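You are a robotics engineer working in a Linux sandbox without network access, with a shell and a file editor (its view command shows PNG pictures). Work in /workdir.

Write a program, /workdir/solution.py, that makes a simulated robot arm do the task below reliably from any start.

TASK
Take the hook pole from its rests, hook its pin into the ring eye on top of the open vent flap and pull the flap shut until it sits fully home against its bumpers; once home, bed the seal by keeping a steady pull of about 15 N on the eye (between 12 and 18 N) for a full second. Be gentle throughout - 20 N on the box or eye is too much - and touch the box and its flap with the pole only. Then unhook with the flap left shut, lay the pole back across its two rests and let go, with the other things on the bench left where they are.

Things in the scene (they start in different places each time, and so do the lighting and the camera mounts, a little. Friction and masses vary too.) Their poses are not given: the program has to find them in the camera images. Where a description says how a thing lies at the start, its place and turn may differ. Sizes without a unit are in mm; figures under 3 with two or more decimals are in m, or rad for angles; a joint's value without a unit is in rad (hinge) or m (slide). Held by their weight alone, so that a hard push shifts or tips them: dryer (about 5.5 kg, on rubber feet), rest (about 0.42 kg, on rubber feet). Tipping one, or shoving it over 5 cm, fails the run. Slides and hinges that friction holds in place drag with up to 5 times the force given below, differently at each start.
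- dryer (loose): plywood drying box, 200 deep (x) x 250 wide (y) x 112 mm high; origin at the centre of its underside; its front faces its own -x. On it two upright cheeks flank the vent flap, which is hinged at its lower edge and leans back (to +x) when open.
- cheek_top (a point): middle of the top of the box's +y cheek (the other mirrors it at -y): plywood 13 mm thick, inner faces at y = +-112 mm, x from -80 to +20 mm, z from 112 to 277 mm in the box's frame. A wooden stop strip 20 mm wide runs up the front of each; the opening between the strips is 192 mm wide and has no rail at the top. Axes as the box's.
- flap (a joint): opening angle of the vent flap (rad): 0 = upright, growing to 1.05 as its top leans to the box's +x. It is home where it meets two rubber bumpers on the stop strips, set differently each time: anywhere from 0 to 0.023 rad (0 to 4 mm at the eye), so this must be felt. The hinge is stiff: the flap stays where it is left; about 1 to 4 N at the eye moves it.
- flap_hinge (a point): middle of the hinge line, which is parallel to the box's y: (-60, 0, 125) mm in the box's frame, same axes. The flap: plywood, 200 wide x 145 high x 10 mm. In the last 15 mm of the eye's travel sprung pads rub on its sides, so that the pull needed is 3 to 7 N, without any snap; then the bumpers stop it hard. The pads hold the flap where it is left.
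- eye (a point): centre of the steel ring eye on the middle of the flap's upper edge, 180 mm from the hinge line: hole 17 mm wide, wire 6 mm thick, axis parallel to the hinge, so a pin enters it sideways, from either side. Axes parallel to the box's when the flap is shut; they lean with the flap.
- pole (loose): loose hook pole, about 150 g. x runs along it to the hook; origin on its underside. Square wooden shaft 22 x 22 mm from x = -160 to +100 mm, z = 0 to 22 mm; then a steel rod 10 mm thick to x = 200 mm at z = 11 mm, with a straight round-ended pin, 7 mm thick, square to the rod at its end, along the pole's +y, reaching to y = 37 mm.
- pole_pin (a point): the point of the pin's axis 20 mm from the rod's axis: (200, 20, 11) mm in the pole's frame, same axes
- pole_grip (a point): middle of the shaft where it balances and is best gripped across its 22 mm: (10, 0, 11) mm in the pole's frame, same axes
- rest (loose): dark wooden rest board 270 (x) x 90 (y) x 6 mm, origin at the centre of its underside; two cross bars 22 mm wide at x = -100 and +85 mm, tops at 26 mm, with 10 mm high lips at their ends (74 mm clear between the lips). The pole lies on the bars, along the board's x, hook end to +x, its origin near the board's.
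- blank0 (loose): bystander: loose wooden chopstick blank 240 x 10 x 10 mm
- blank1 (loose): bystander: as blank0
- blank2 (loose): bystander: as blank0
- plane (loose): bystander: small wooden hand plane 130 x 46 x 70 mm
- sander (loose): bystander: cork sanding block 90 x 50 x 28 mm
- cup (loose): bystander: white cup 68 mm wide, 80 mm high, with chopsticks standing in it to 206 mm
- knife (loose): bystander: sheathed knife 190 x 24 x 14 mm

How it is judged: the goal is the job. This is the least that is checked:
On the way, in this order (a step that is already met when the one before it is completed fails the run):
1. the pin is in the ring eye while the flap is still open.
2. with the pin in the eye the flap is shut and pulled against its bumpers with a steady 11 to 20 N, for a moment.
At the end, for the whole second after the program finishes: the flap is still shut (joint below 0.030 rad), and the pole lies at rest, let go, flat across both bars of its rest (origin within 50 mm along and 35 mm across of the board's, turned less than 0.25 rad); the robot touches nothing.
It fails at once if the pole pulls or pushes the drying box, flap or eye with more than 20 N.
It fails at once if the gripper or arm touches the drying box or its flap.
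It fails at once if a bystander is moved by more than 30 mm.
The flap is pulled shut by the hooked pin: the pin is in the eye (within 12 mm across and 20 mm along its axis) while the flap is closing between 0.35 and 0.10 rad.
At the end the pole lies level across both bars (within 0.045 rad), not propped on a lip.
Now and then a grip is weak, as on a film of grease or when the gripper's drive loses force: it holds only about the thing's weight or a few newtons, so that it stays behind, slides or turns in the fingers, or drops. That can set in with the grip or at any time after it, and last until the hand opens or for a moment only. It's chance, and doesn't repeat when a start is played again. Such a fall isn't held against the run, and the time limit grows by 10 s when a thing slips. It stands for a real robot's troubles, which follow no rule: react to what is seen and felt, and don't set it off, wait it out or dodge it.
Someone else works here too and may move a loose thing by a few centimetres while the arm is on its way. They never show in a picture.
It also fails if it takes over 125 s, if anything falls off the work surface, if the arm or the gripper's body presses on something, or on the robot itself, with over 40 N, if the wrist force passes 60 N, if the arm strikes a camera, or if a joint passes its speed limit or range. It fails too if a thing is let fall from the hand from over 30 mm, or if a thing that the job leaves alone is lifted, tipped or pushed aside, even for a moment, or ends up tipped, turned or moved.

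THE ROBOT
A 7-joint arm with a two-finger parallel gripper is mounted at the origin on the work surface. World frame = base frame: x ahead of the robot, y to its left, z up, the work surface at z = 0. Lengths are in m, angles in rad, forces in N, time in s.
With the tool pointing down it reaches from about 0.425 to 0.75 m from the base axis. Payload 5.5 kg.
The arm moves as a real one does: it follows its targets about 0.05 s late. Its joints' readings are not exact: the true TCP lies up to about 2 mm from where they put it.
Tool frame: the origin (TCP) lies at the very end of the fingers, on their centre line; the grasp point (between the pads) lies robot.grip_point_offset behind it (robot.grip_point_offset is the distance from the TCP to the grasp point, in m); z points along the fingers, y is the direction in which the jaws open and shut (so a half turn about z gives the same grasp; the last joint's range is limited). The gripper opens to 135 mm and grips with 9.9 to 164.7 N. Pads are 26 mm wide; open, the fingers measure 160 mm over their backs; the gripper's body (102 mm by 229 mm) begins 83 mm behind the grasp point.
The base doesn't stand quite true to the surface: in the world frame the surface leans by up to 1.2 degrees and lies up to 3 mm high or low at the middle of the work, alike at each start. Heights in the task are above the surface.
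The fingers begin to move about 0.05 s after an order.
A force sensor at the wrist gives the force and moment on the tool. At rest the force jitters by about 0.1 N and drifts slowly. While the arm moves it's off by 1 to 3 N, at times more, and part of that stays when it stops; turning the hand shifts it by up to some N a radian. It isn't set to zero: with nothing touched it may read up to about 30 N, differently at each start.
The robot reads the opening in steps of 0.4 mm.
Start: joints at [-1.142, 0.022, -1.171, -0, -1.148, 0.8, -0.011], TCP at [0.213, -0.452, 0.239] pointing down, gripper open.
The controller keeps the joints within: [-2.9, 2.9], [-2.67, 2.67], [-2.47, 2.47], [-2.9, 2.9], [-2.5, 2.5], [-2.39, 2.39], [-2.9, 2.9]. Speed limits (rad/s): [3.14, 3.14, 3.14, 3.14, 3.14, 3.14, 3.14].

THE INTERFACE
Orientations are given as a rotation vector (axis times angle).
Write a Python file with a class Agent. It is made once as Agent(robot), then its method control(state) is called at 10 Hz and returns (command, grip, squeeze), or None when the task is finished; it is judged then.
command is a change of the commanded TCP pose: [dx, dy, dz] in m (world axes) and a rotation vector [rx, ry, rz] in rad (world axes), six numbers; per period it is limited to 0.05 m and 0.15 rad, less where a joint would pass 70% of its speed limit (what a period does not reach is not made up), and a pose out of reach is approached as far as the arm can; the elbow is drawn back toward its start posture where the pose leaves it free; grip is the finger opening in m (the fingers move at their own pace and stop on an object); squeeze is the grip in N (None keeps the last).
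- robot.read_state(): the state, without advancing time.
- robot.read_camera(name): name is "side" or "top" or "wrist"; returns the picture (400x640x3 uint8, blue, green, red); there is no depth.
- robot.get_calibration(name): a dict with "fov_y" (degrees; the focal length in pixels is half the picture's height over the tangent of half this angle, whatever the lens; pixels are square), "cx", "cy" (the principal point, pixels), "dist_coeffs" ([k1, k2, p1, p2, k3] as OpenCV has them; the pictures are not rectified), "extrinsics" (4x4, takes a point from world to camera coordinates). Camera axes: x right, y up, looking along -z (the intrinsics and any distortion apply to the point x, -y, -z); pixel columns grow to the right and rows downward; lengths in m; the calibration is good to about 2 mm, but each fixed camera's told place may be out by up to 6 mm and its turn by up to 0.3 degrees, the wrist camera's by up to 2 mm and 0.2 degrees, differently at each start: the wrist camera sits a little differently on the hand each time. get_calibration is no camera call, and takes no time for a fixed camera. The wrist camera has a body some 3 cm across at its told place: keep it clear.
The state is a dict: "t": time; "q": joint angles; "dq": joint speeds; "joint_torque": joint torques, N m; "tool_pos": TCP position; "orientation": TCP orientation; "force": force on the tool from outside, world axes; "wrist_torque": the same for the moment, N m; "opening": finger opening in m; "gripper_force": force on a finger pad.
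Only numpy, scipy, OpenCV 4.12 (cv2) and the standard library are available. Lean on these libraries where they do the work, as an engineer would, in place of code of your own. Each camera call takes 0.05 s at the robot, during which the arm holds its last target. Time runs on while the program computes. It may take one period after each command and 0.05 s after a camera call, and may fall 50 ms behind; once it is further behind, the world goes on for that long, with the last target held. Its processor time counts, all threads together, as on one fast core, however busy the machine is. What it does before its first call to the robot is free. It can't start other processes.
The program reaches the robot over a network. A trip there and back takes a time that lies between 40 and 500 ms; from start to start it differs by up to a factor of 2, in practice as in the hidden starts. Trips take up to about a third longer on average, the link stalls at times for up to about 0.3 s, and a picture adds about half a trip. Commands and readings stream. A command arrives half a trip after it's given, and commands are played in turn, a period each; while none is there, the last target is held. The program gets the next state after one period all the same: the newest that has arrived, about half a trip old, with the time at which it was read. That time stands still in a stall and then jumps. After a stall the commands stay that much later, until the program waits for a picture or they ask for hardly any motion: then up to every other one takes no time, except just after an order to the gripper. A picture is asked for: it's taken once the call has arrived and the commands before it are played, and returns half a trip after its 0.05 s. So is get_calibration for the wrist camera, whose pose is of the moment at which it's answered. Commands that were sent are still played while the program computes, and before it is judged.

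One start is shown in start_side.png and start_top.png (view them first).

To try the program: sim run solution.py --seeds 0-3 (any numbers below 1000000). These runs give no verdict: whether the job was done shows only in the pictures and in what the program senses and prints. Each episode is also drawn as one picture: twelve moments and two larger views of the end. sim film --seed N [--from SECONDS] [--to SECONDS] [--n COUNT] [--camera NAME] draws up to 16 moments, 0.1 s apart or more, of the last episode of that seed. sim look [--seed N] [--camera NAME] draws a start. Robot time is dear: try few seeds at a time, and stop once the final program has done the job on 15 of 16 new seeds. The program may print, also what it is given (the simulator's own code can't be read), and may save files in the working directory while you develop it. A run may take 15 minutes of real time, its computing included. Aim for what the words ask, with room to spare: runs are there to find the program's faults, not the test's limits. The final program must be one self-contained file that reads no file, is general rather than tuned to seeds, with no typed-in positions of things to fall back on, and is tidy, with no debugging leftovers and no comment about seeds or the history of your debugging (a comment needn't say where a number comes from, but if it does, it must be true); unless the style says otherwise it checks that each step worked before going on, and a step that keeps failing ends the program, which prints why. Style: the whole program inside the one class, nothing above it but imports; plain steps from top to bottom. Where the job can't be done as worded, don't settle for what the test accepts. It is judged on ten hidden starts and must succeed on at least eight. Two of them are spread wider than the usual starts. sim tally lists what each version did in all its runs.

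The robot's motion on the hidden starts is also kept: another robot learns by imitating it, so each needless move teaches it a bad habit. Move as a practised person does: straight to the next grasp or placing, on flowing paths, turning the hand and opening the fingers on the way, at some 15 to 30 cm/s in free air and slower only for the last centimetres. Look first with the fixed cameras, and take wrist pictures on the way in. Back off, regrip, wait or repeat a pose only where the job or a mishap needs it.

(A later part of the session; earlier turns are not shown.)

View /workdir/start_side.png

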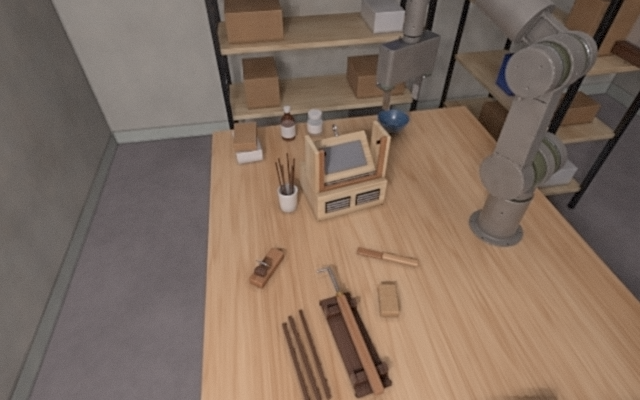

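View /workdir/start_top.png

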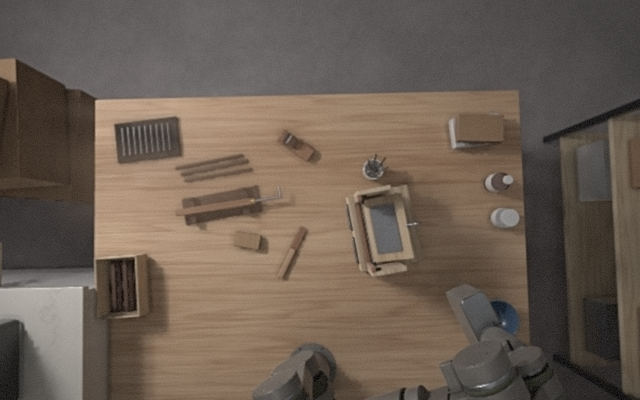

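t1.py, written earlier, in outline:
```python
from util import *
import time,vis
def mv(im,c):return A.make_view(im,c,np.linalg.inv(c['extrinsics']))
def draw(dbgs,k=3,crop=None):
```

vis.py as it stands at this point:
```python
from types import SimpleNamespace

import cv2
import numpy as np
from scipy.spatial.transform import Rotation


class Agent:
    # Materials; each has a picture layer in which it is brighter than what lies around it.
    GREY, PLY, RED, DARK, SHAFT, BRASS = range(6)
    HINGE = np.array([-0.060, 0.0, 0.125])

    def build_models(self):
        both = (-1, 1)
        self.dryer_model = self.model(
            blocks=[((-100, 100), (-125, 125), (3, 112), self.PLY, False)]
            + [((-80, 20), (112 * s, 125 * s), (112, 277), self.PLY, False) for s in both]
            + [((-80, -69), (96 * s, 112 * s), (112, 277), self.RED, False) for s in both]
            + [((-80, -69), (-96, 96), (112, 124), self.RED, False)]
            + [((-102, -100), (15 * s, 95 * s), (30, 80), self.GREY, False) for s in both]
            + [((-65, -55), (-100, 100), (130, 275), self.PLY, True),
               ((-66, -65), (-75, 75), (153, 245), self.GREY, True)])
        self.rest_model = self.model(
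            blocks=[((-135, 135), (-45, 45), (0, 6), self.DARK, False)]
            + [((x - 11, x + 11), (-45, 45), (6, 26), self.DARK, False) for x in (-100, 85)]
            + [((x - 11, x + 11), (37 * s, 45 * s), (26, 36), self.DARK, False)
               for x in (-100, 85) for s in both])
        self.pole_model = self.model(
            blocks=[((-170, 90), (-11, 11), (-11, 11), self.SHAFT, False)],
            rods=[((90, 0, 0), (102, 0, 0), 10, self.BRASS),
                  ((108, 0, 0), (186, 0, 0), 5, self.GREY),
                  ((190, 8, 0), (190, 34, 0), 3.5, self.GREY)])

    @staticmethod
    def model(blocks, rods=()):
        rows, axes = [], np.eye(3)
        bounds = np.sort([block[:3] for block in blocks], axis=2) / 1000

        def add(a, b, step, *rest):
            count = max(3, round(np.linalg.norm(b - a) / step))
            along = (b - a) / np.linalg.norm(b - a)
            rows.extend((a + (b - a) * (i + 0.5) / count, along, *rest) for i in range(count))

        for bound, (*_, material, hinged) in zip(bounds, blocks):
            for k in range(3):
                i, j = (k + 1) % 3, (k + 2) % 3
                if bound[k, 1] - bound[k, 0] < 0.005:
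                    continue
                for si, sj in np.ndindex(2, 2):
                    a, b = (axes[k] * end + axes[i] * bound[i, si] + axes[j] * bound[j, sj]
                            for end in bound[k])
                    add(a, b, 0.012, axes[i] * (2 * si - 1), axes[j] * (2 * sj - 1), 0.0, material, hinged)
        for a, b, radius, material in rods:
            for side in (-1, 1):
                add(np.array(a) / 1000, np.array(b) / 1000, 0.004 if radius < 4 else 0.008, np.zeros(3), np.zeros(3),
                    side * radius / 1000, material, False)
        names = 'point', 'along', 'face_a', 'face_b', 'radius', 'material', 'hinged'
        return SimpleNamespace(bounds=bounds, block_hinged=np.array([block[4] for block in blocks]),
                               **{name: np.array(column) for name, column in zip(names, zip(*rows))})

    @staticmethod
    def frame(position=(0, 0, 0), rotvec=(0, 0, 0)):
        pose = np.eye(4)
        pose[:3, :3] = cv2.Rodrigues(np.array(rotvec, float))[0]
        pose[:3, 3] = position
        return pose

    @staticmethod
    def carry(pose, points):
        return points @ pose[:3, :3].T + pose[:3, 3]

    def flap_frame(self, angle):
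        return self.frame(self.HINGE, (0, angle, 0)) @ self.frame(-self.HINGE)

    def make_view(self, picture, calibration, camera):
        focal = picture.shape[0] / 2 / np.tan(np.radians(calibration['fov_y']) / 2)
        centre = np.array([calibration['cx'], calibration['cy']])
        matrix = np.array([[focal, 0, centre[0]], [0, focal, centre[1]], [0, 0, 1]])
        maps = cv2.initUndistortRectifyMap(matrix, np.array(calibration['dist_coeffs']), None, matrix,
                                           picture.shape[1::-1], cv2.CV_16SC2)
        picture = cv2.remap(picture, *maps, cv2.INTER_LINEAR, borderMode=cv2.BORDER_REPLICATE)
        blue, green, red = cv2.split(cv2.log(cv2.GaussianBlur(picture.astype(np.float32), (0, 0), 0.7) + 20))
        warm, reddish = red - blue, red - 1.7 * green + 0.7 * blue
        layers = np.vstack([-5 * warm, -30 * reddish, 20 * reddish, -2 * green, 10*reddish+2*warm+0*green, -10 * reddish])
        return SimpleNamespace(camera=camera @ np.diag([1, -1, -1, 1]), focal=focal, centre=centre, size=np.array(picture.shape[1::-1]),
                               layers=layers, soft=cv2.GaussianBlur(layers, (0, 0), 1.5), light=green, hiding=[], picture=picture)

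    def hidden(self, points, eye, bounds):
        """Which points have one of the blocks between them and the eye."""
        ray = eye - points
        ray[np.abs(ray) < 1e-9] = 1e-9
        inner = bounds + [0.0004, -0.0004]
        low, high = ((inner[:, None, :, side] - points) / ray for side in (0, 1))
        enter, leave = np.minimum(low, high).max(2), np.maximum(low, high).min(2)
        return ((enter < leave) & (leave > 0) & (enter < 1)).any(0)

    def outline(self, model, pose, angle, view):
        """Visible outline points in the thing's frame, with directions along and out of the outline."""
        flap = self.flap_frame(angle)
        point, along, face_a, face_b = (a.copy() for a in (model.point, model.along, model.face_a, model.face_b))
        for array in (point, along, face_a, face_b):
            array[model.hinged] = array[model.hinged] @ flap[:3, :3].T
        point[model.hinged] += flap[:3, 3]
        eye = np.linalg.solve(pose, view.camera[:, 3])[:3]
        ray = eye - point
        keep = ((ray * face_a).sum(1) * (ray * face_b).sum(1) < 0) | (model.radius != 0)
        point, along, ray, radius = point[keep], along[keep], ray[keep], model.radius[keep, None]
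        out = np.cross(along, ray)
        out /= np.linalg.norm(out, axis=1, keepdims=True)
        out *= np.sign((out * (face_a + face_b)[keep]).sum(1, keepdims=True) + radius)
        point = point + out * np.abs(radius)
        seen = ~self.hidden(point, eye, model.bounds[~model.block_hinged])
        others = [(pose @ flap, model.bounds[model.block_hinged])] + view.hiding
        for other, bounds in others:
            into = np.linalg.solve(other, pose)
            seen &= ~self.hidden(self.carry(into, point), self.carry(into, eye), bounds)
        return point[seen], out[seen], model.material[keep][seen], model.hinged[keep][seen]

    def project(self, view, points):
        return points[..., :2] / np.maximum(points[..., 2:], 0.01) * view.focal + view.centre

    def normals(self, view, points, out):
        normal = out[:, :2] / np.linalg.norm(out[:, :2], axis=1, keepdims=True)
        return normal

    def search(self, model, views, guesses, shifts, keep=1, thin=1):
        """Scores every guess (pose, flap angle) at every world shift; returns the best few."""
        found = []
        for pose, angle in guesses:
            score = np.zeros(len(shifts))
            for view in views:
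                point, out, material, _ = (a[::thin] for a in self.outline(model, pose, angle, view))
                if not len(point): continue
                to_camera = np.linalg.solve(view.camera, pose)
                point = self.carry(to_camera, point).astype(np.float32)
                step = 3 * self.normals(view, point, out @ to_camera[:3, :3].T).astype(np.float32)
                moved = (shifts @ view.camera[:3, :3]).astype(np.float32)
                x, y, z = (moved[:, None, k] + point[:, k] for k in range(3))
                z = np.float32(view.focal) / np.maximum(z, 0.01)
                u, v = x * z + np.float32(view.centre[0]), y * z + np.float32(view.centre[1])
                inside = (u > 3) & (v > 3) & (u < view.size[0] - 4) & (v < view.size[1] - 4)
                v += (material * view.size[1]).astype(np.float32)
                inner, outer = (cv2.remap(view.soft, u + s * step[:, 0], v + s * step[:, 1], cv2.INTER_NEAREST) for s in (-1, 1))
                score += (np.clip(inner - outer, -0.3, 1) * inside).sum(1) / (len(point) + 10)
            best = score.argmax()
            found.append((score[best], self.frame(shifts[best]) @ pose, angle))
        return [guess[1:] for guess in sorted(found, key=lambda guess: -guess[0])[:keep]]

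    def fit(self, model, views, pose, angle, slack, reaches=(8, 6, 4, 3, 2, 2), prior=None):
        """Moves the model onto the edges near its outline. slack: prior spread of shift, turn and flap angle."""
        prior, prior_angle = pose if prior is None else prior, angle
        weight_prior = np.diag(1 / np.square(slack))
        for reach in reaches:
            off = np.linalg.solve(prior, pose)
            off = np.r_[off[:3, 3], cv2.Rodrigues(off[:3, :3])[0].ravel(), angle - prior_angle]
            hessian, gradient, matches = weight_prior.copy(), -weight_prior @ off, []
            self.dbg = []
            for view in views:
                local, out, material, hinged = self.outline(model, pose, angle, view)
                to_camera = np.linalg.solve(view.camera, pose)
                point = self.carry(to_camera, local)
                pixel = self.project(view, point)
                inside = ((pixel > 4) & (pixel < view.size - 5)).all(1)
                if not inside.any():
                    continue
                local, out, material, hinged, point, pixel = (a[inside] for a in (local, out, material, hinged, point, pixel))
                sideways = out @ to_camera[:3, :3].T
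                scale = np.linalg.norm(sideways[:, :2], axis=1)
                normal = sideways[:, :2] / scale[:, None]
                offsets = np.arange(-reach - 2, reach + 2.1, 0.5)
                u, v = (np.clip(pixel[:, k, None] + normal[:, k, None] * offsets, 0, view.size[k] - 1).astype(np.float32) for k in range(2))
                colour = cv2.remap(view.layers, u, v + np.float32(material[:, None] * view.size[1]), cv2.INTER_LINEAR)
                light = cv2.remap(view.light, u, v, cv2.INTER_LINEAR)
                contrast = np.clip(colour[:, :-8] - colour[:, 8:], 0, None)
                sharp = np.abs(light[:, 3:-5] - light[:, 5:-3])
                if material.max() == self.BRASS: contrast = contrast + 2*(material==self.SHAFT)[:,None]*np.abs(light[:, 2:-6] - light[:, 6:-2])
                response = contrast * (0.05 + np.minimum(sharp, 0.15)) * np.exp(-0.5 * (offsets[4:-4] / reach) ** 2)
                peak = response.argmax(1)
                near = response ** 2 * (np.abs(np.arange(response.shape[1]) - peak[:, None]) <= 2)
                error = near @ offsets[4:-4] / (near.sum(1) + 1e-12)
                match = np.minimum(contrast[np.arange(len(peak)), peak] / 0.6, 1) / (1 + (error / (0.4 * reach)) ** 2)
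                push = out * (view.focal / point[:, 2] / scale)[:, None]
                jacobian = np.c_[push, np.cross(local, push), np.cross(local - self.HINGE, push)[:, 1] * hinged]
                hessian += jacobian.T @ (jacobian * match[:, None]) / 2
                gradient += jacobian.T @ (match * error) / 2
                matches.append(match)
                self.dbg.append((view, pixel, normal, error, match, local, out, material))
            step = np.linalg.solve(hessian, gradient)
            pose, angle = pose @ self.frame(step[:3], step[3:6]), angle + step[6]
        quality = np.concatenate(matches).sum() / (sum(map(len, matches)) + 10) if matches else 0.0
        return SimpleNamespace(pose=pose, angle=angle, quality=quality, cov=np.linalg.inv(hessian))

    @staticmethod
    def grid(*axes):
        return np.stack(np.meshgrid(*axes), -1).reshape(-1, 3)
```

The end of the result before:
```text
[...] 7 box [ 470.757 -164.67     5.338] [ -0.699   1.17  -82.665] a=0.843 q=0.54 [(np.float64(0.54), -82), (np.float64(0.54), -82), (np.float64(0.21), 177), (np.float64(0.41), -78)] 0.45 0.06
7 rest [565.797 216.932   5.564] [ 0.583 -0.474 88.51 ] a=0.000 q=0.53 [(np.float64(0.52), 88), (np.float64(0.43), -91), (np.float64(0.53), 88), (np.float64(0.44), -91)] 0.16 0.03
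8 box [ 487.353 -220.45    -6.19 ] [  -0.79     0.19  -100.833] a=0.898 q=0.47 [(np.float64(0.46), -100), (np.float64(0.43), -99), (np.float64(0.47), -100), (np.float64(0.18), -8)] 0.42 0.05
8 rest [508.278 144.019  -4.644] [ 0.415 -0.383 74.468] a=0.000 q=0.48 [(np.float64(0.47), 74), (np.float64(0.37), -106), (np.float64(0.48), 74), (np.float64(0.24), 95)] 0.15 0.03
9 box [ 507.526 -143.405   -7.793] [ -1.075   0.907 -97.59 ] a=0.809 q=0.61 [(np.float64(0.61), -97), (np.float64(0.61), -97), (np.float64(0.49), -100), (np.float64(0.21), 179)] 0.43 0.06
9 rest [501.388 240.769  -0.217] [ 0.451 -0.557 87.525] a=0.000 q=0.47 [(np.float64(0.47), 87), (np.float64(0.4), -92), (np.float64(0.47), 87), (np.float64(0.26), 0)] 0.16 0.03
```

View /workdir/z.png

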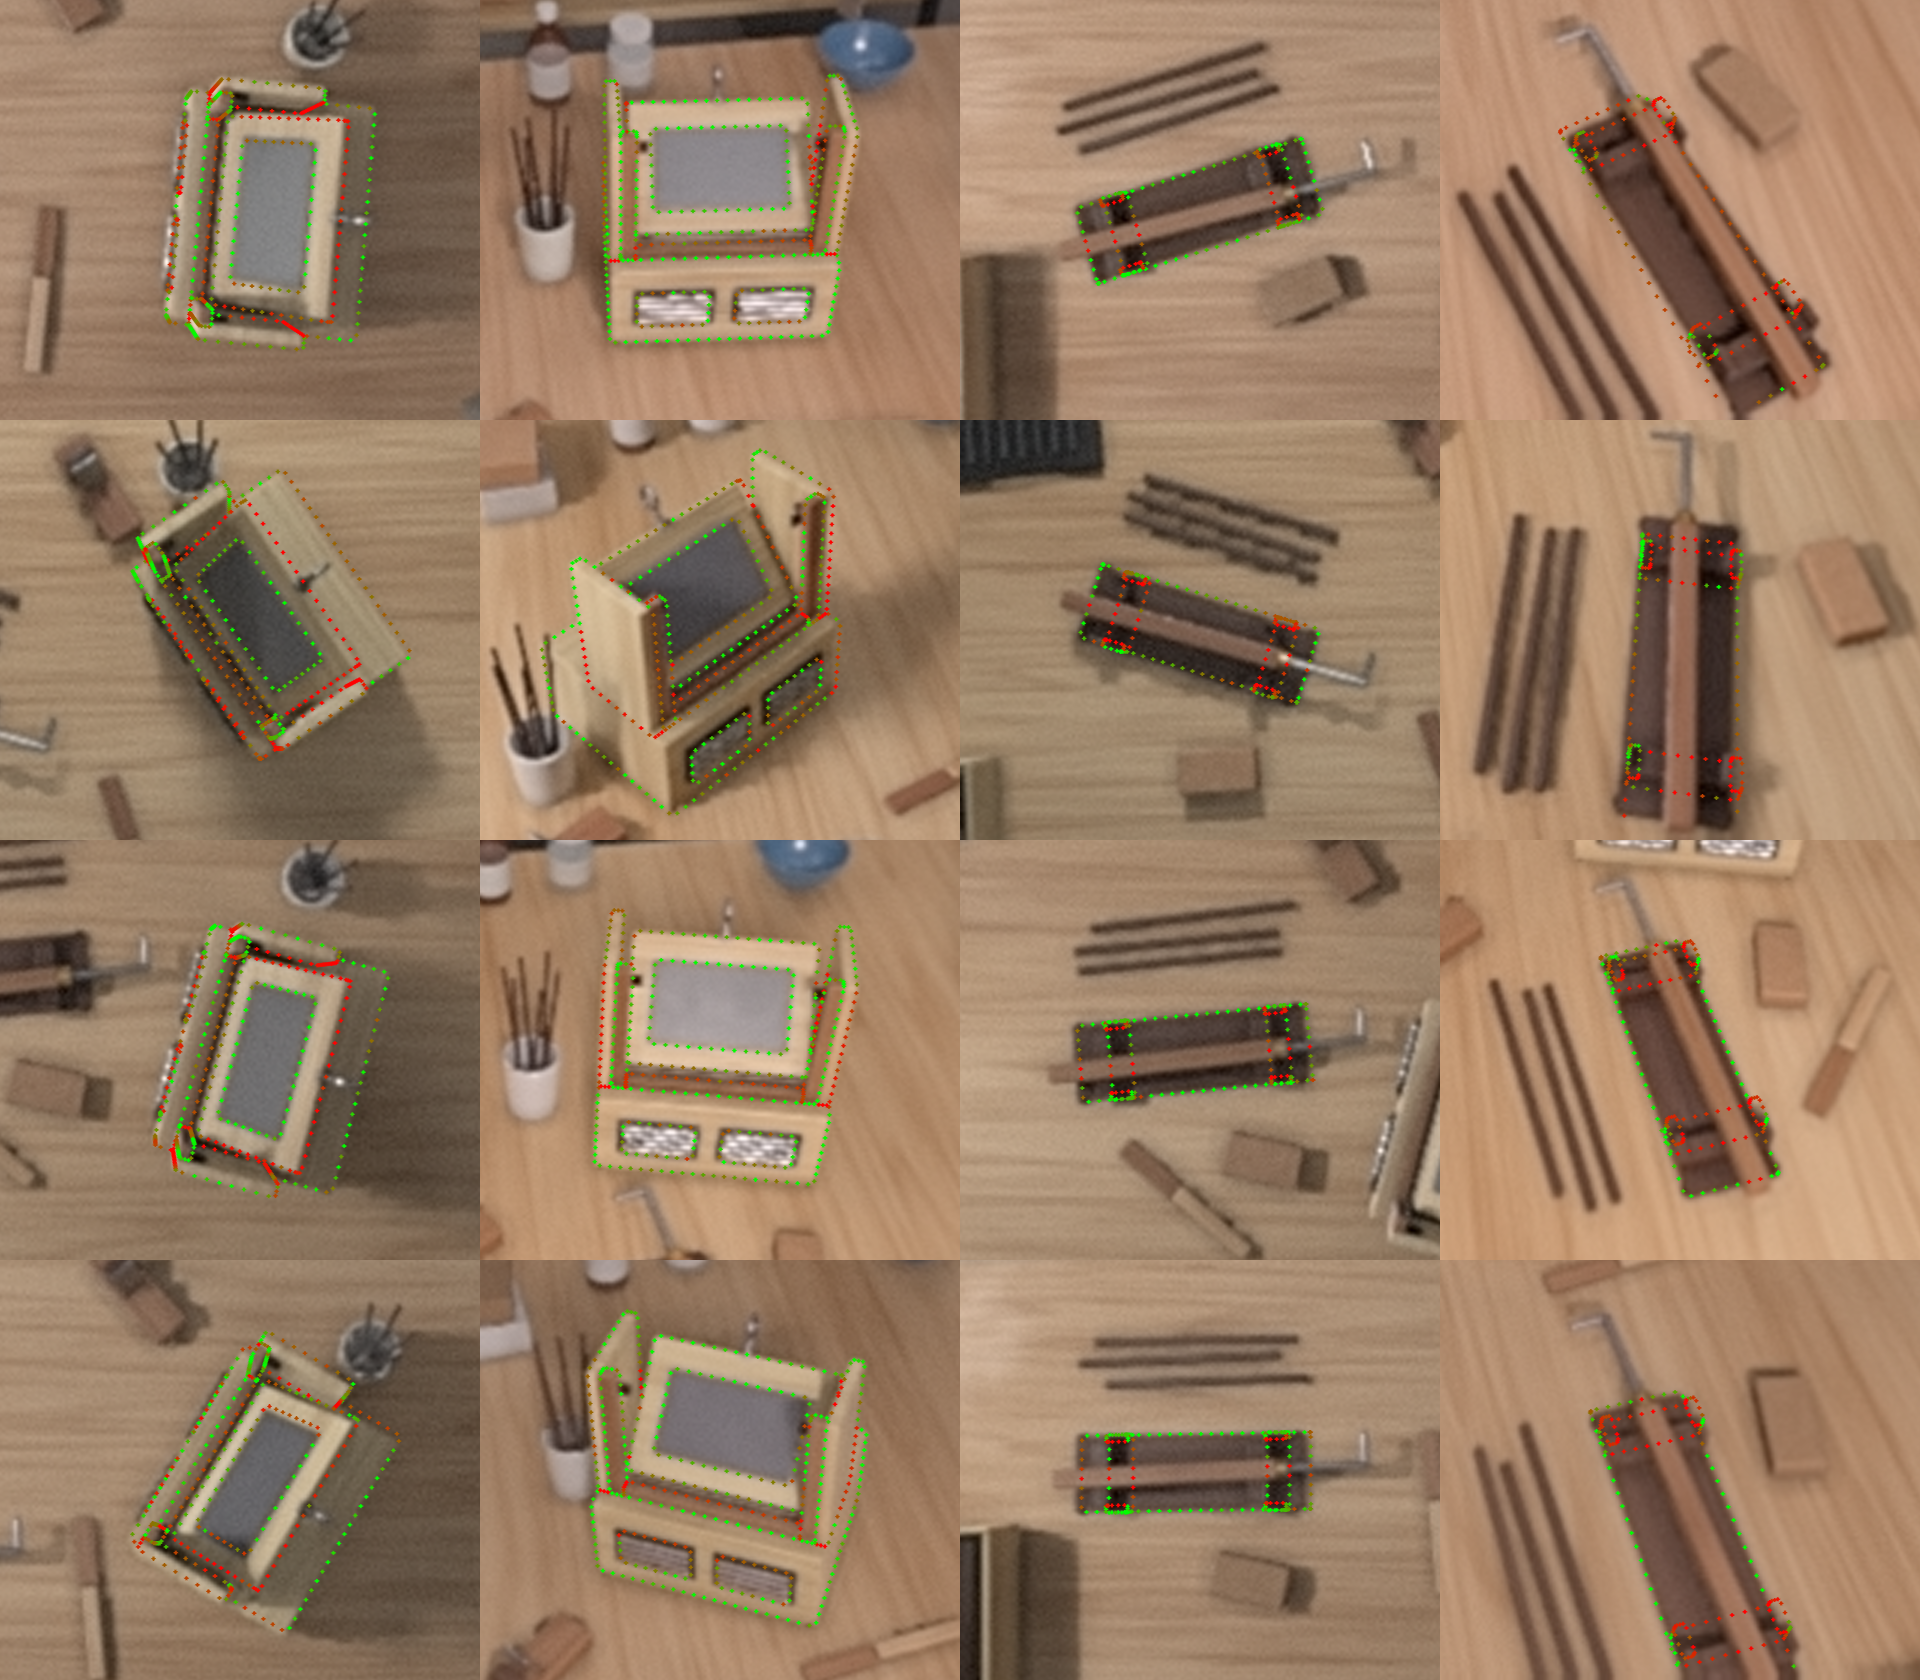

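```bash
cd /workdir; python3 - <<'E'
s=open('vis.py').read()
a=s.index("    def hidden(");b=s.index("    def project(")
s=s[:a]+'''    def crossings(self, points, eye, pose, bounds):
        """For each block and point: whether the line of sight meets the block before the point, and behind it."""
        into = np.linalg.inv(pose)
        points = self.carry(into, points)
        ray = self.carry(into, eye) - points + 1e-9
        low, high = ((bounds[:, None, :, side] - points) / ray for side in (0, 1))
        enter, leave = np.minimum(low, high).max(2), np.maximum(low, high).min(2)
        return (enter < leave) & (leave > 0.003), (enter < leave) & (leave <= 0.003)

    def outline(self, model, pose, angle, view):
        """Visible outline points in the thing's frame, with their outward directions."""
        flap = self.flap_frame(angle)
        point, along, face_a, face_b = (a.copy() for a in (model.point, model.along, model.face_a, model.face_b))
        for array in (point, along, face_a, face_b):
            array[model.hinged] = array[model.hinged] @ flap[:3, :3].T
        point[model.hinged] += flap[:3, 3]
        eye = np.linalg.solve(pose, view.camera[:, 3])[:3]
        ray = (eye - point) / np.linalg.norm(eye - point, axis=1, keepdims=True)
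        keep = ((ray * face_a).sum(1) * (ray * face_b).sum(1) < 0) | (model.radius != 0)
        keep &= np.abs((ray * along).sum(1)) < 0.9
        point, radius, material = point[keep], model.radius[keep, None], model.material[keep]
        out = np.cross(along[keep], ray[keep])
        out /= np.linalg.norm(out, axis=1, keepdims=True)
        out *= np.sign((out * (face_a + face_b)[keep]).sum(1, keepdims=True) + radius)
        point = point + out * np.abs(radius)
        seen, beside = np.ones(len(point), bool), point + 0.002 * out
        for part, place in ((~model.block_hinged, np.eye(4)), (model.block_hinged, flap)):
            before, behind = self.crossings(beside, eye, place, model.bounds[part])
            seen &= ~(before | behind & (model.block_material[part, None] == material)).any(0)
        for other, bounds in view.hiding:
            seen &= ~self.crossings(beside, eye, np.linalg.solve(pose, other), bounds)[0].any(0)
        return point[seen], out[seen], material[seen], model.hinged[keep][seen]

'''+s[b:]
s=s.replace("block_hinged=np.array([block[4] for block in blocks]),","block_hinged=np.array([block[4] for block in blocks]),block_material=np.array([block[3] for block in blocks]),")
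open('vis.py','w').write(s)
E
cat > t2.py <<'E'
from t1 import *
L,P=pickle.load(open('ex/e0.pkl','rb'))
def tool(st):return A.frame(st['tool_pos'],st['orientation'])
def wv(i,held):
    n,im,c,st=P[i];v=mv(im,c);o=st['opening']/2
    b=[[(-.051,.051),(-.115,.115),(-.2,-.094)],[(-.03,.03),(-o-.062,o+.062),(-.1,-.07)],[(-.015,.015),(o-.002,o+.018),(-.08,.002)],[(-.015,.015),(-o-.018,-o+.002),(-.08,.002)]]
    v.hiding=[(tool(st),np.array(b))]
    if held: v.hiding.append((tool(st)@H,PB))
    return v
H=A.frame((0,0,-.0115))@A.frame(rotvec=(np.pi,0,0))@A.frame(rotvec=(0,np.radians(35),0))
PB=np.array([[(-.17,.105),(-.015,.015),(-.012,.012)],[(.1,.196),(-.009,.009),(-.005,.005)],[(.183,.197),(0,.04),(-.005,.005)]])
B0=A.frame((.466,-.231,0),(0,0,np.radians(-96)))
if __name__=='__main__':
  ims=[];rec=[]
  for i in (3,11,12,15,16,19,23,10):
    v=wv(i,8<=i<=20);f=A.fit(A.dryer_model,[v],B0,.83,[.02,.02,.02,.03,.03,.1,.2],(12,8,6,4,3,2,2))
    e=A.carry(f.pose@A.flap_frame(f.angle),np.array([-.06,0,.305]))
    print(i,show(f),e*1e3)
    im=draw(A.dbg,3)
    a=np.linspace(0,6.28,30);ring=A.carry(np.linalg.inv(v.camera)@f.pose@A.flap_frame(f.angle),np.c_[-.06+.0115*np.cos(a),0*a,.305+.0115*np.sin(a)])
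    cv2.polylines(im,[np.int32(((A.project(v,ring)+.5)*3-.5)*16)],True,(255,0,0),1,cv2.LINE_AA,4)
    x=int(A.dbg[0][1][:,0].mean()*3)-480;ims.append(im[:660,x:x+960])
  cv2.imwrite('z.png',np.vstack([np.hstack(ims[i:i+2]) for i in range(0,6,2)]))
E
python3 t2.py
```

View /workdir/z.png

```text
3 [ 468.728 -230.286   -0.254] [ -1.331   1.191 -95.574] a=0.827 q=0.62 [ 466.898 -308.061  244.987]
11 [ 470.165 -231.068   -0.543] [ -0.688   0.77  -95.466] a=0.855 q=0.67 [ 465.533 -310.1    241.481]
12 [ 469.164 -232.142   -1.837] [ -0.649   0.595 -95.48 ] a=0.815 q=0.61 [ 464.941 -305.631  245.865]
15 [ 469.063 -231.072   -2.393] [ -0.499   0.862 -95.786] a=0.813 q=0.63 [ 463.715 -305.347  245.269]
16 [ 467.872 -230.109   -2.251] [ -0.732   1.02  -95.844] a=0.807 q=0.65 [ 463.463 -304.501  245.917]
19 [ 468.387 -232.478    1.449] [ -1.047   0.401 -95.701] a=0.873 q=0.64 [ 464.849 -312.182  241.45 ]
23 [ 472.242 -231.732    0.286] [ -0.251   1.081 -95.193] a=0.864 q=0.64 [ 465.924 -312.951  240.647]
10 [ 470.589 -231.282    2.816] [ -0.722   0.954 -95.173] a=0.748 q=0.61 [ 467.793 -298.06   258.613]
```

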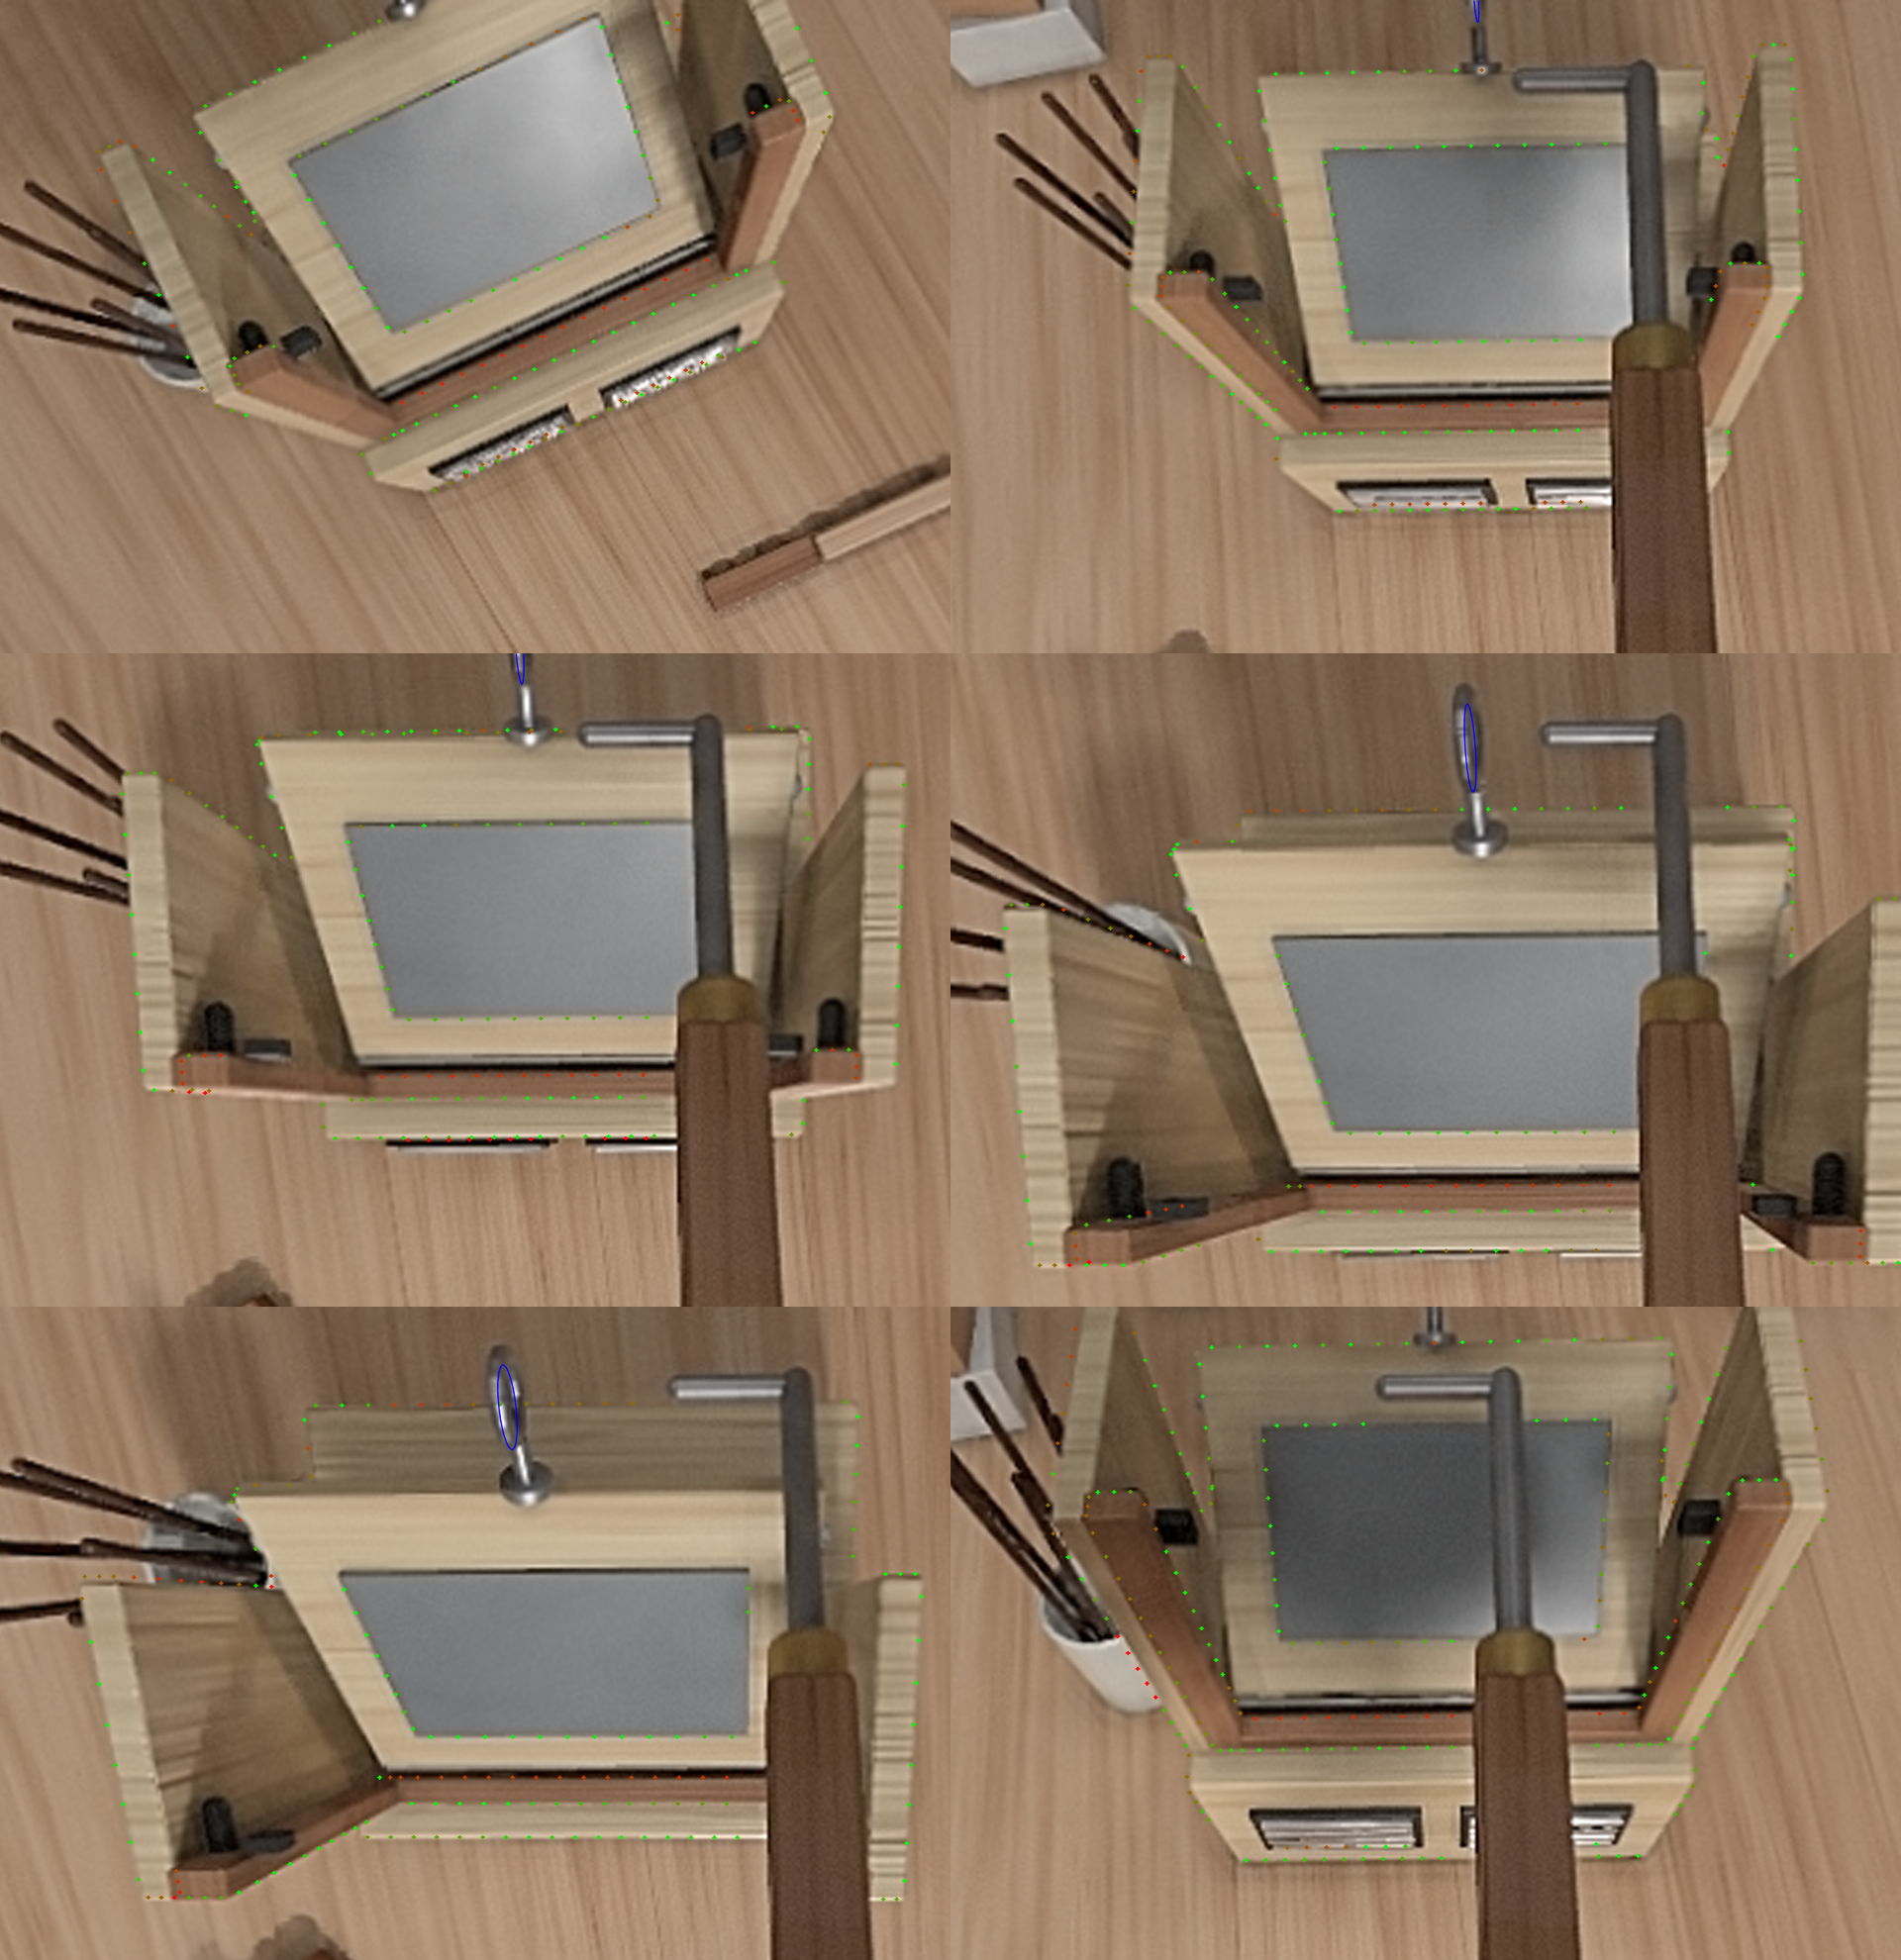

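```bash
cd /workdir; python3 - <<'E'
s=open('vis.py').read()
s=s.replace("for a, b, radius, material in rods:","for a, b, radius, material, hinged in rods:").replace("side * radius / 1000, material, False)","side * radius / 1000, material, hinged)")
s=s.replace("10, self.BRASS)","10, self.BRASS, False)").replace("5, self.GREY)","5, self.GREY, False)")
s=s.replace("(153, 245), self.GREY, True)])","(153, 245), self.GREY, True)],\n            rods=[(a, b, 3, self.GREY, True) for a, b in zip(ring, ring[1:])])")
s=s.replace("        both = (-1, 1)\n","        both = (-1, 1)\n        ring = [(-60 + 11.5 * np.sin(a), 0, 305 - 11.5 * np.cos(a)) for a in np.linspace(0.6, 2 * np.pi - 0.6, 13)]\n")
s=s.replace("count = max(3, round","count = max(1, round")
s=s.replace("self.dbg.append((view, pixel, normal, error, match, local, out, material))","self.dbg.append((view, pixel, normal, error, match, local, out, material, hinged, push, jacobian))")
s=s.replace("point + 0.002 * out","point + 0.0015 * out")
s=s.replace("            before, behind = self.crossings(beside, eye, place, model.bounds[part])\n            seen &= ~(before | behind & (model.block_material[part, None] == material)).any(0)","            before, behind = self.crossings(beside, eye, place, model.bounds[part])\n            alike = model.block_material[part, None] == material\n            seen &= ~(before & (self.crossings(point, eye, place, model.bounds[part] + [2e-4, -2e-4])[0]) | behind & alike).any(0)")
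open('vis.py','w').write(s)
E
cat > t3.py <<'E'
from t2 import *
import sys
def dims(V,poses,blocks,rods,free,iters=12):
    # per-view pose, shared angle, shared sizes
    ang=.83
    for it in range(iters):
        M=A.model(blocks,rods);n=len(V)*6+1+len(free);Hs=np.zeros((n,n));g=np.zeros(n)
        for i,v in enumerate(V):
            f=A.fit(M,[v],poses[i],ang,[.02]*3+[.03]*3+[1e-5],(6,4,3,2) if it<3 else (3,2,2) if it<8 else (2,2));poses[i]=f.pose
            _,px,nm,e,m,loc,out,mat,hg,push,J=A.dbg[0]
            F=A.flap_frame(ang);loc=loc.copy();push=push.copy();loc[hg]=A.carry(np.linalg.inv(F),loc[hg]);push[hg]=push[hg]@F[:3,:3]
            Z=np.zeros((len(e),n));Z[:,6*i:6*i+6]=J[:,:6];Z[:,6*len(V)]=J[:,6]
            for k,grp in enumerate(free):
                for b,ax,sd,sg in grp:
                    bb=np.sort(blocks[b][:3],axis=1)/1e3
                    on=(mat==blocks[b][3])&(hg==blocks[b][4])&((loc>bb[:,0]-1e-6)&(loc<bb[:,1]+1e-6)).all(1)&(np.abs(loc[:,ax]-blocks[b][ax][sd]/1e3)<1e-6)
                    Z[on,6*len(V)+1+k]+=sg*push[on,ax]
            Hs+=Z.T@(Z*m[:,None]);g+=Z.T@(m*e)
        Hs+=np.eye(n)*1e3;Hs[-len(free):,-len(free):]+=np.eye(len(free))*1e5;d=np.linalg.solve(Hs,g);ang+=d[6*len(V)]
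        for i in range(len(V)):poses[i]=poses[i]@A.frame(d[6*i:6*i+3],d[6*i+3:6*i+6])
        for k,grp in enumerate(free):
            for b,ax,sd,sg in grp: blocks[b][ax][sd]+=sg*d[6*len(V)+1+k]*1e3
    sd_=np.sqrt(np.diag(np.linalg.inv(Hs)))[-len(free):]*1e3
    print('angle',ang)
    for grp,s in zip(free,sd_): b,ax,sd,_=grp[0];print(b,'xyz'[ax],sd,round(blocks[b][ax][sd],1),'+-',round(s,1))
    return M,ang
if __name__=='__main__':
  G,Y,Rd=A.GREY,A.PLY,A.RED
  bl=[[[-100,100],[-125,125],[3,112],Y,False]]+[[[-80,20],[112*s,125*s],[112,277],Y,False] for s in(1,-1)]+[[[-80,-69],[96*s,112*s],[112,277],Rd,False] for s in (1,-1)]+[[[-80,-69],[-96,96],[112,128],Rd,False]]+[[[-102,-100],[15*s,100*s],[30,85],G,False] for s in(1,-1)]+[[[-65,-55],[-100,100],[130,275],Y,True],[[-66,-65],[-75,75],[153,245],G,True]]
  ring=[(-60+11.5*np.sin(a),0,305-11.5*np.cos(a)) for a in np.linspace(.6,2*np.pi-.6,13)];rods=[(a,b,3,G,True) for a,b in zip(ring,ring[1:])]
  two=lambda b,ax,sd:[(b,ax,sd,1),(b+1,ax,sd,-1 if ax==1 else 1)]
  free=[[(0,2,0,1)],two(3,0,0),two(3,0,1),two(3,1,0),two(3,2,1),[(5,0,0,1)],[(5,2,1,1)],two(6,1,0),two(6,1,1),two(6,2,0),two(6,2,1),[(8,2,1,1)],[(8,2,0,1)],[(8,1,1,1),(8,1,0,-1)],[(9,0,0,1)],[(9,1,1,1),(9,1,0,-1)],[(9,2,0,1)],[(9,2,1,1)]]
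  I=(3,11,12,15,16,19,23,10,24);V=[wv(i,8<=i<=20) for i in I];poses=[A.frame((.469,-.231,0),(0,0,np.radians(-95.6))) for v in V]
  M,ang=dims(V,poses,bl,rods,free)
  ims=[]
  for i,v,p in zip(I,V,poses):
    f=A.fit(M,[v],p,ang,[.02,.02,.02,.03,.03,.1,.2],(4,3,2,2))
    print(i,show(f),A.carry(f.pose@A.flap_frame(f.angle),np.array([-.06,0,.305]))*1e3)
    im=draw(A.dbg,3);x=int(A.dbg[0][1][:,0].mean()*3)-480;ims.append(im[:660,max(x,0):max(x,0)+960])
  cv2.imwrite('z.png',np.vstack([np.hstack(ims[i:i+2]) for i in range(0,6,2)]))
E
python3 t3.py
```

View /workdir/z.png

```text
angle 0.8065962830722981
0 z 0 0.1 +- 1.2
3 x 0 -80.5 +- 0.3
3 x 1 -69.1 +- 0.3
3 y 0 95.5 +- 0.3
3 z 1 281.7 +- 0.6
5 x 0 -78.4 +- 0.2
5 z 1 137.4 +- 0.6
6 y 0 16.0 +- 0.8
6 y 1 95.6 +- 0.6
6 z 0 30.5 +- 1.1
6 z 1 74.1 +- 0.8
8 z 1 275.8 +- 0.2
8 z 0 130.0 +- 3.1
8 y 1 98.8 +- 0.3
9 x 0 -67.2 +- 0.5
9 y 1 74.9 +- 0.2
9 z 0 155.9 +- 0.3
9 z 1 246.3 +- 0.3
3 [ 469.984 -229.593   -0.885] [ -0.949   1.108 -95.539] a=0.812 q=0.65 [ 466.813 -305.023  246.555]
11 [ 469.427 -230.089   -1.467] [ -0.822   0.875 -95.523] a=0.824 q=0.69 [ 465.665 -305.885  244.714]
12 [ 468.812 -231.042   -1.555] [ -0.747   0.786 -95.446] a=0.806 q=0.64 [ 465.091 -304.357  247.023]
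15 [ 468.168 -230.149   -2.673] [ -0.768   1.141 -95.682] a=0.794 q=0.67 [ 464.25  -303.527  247.02 ]
16 [ 468.463 -229.224   -3.21 ] [ -0.537   1.392 -95.989] a=0.789 q=0.63 [ 463.108 -302.867  246.915]
19 [ 468.224 -233.686   -0.342] [ -1.026  -0.128 -95.642] a=0.824 q=0.76 [ 465.601 -305.296  247.075]
23 [ 472.878 -233.874   -2.199] [  0.093   0.175 -95.061] a=0.826 q=0.73 [ 466.032 -306.66   244.572]
10 [ 469.953 -234.574    1.837] [ -0.753  -0.953 -95.471] a=0.736 q=0.67 [ 467.946 -291.142  261.227]
24 [ 470.589 -230.473   -1.904] [ -0.263   0.791 -94.997] a=0.833 q=0.63 [ 465.046 -306.821  243.184]
```

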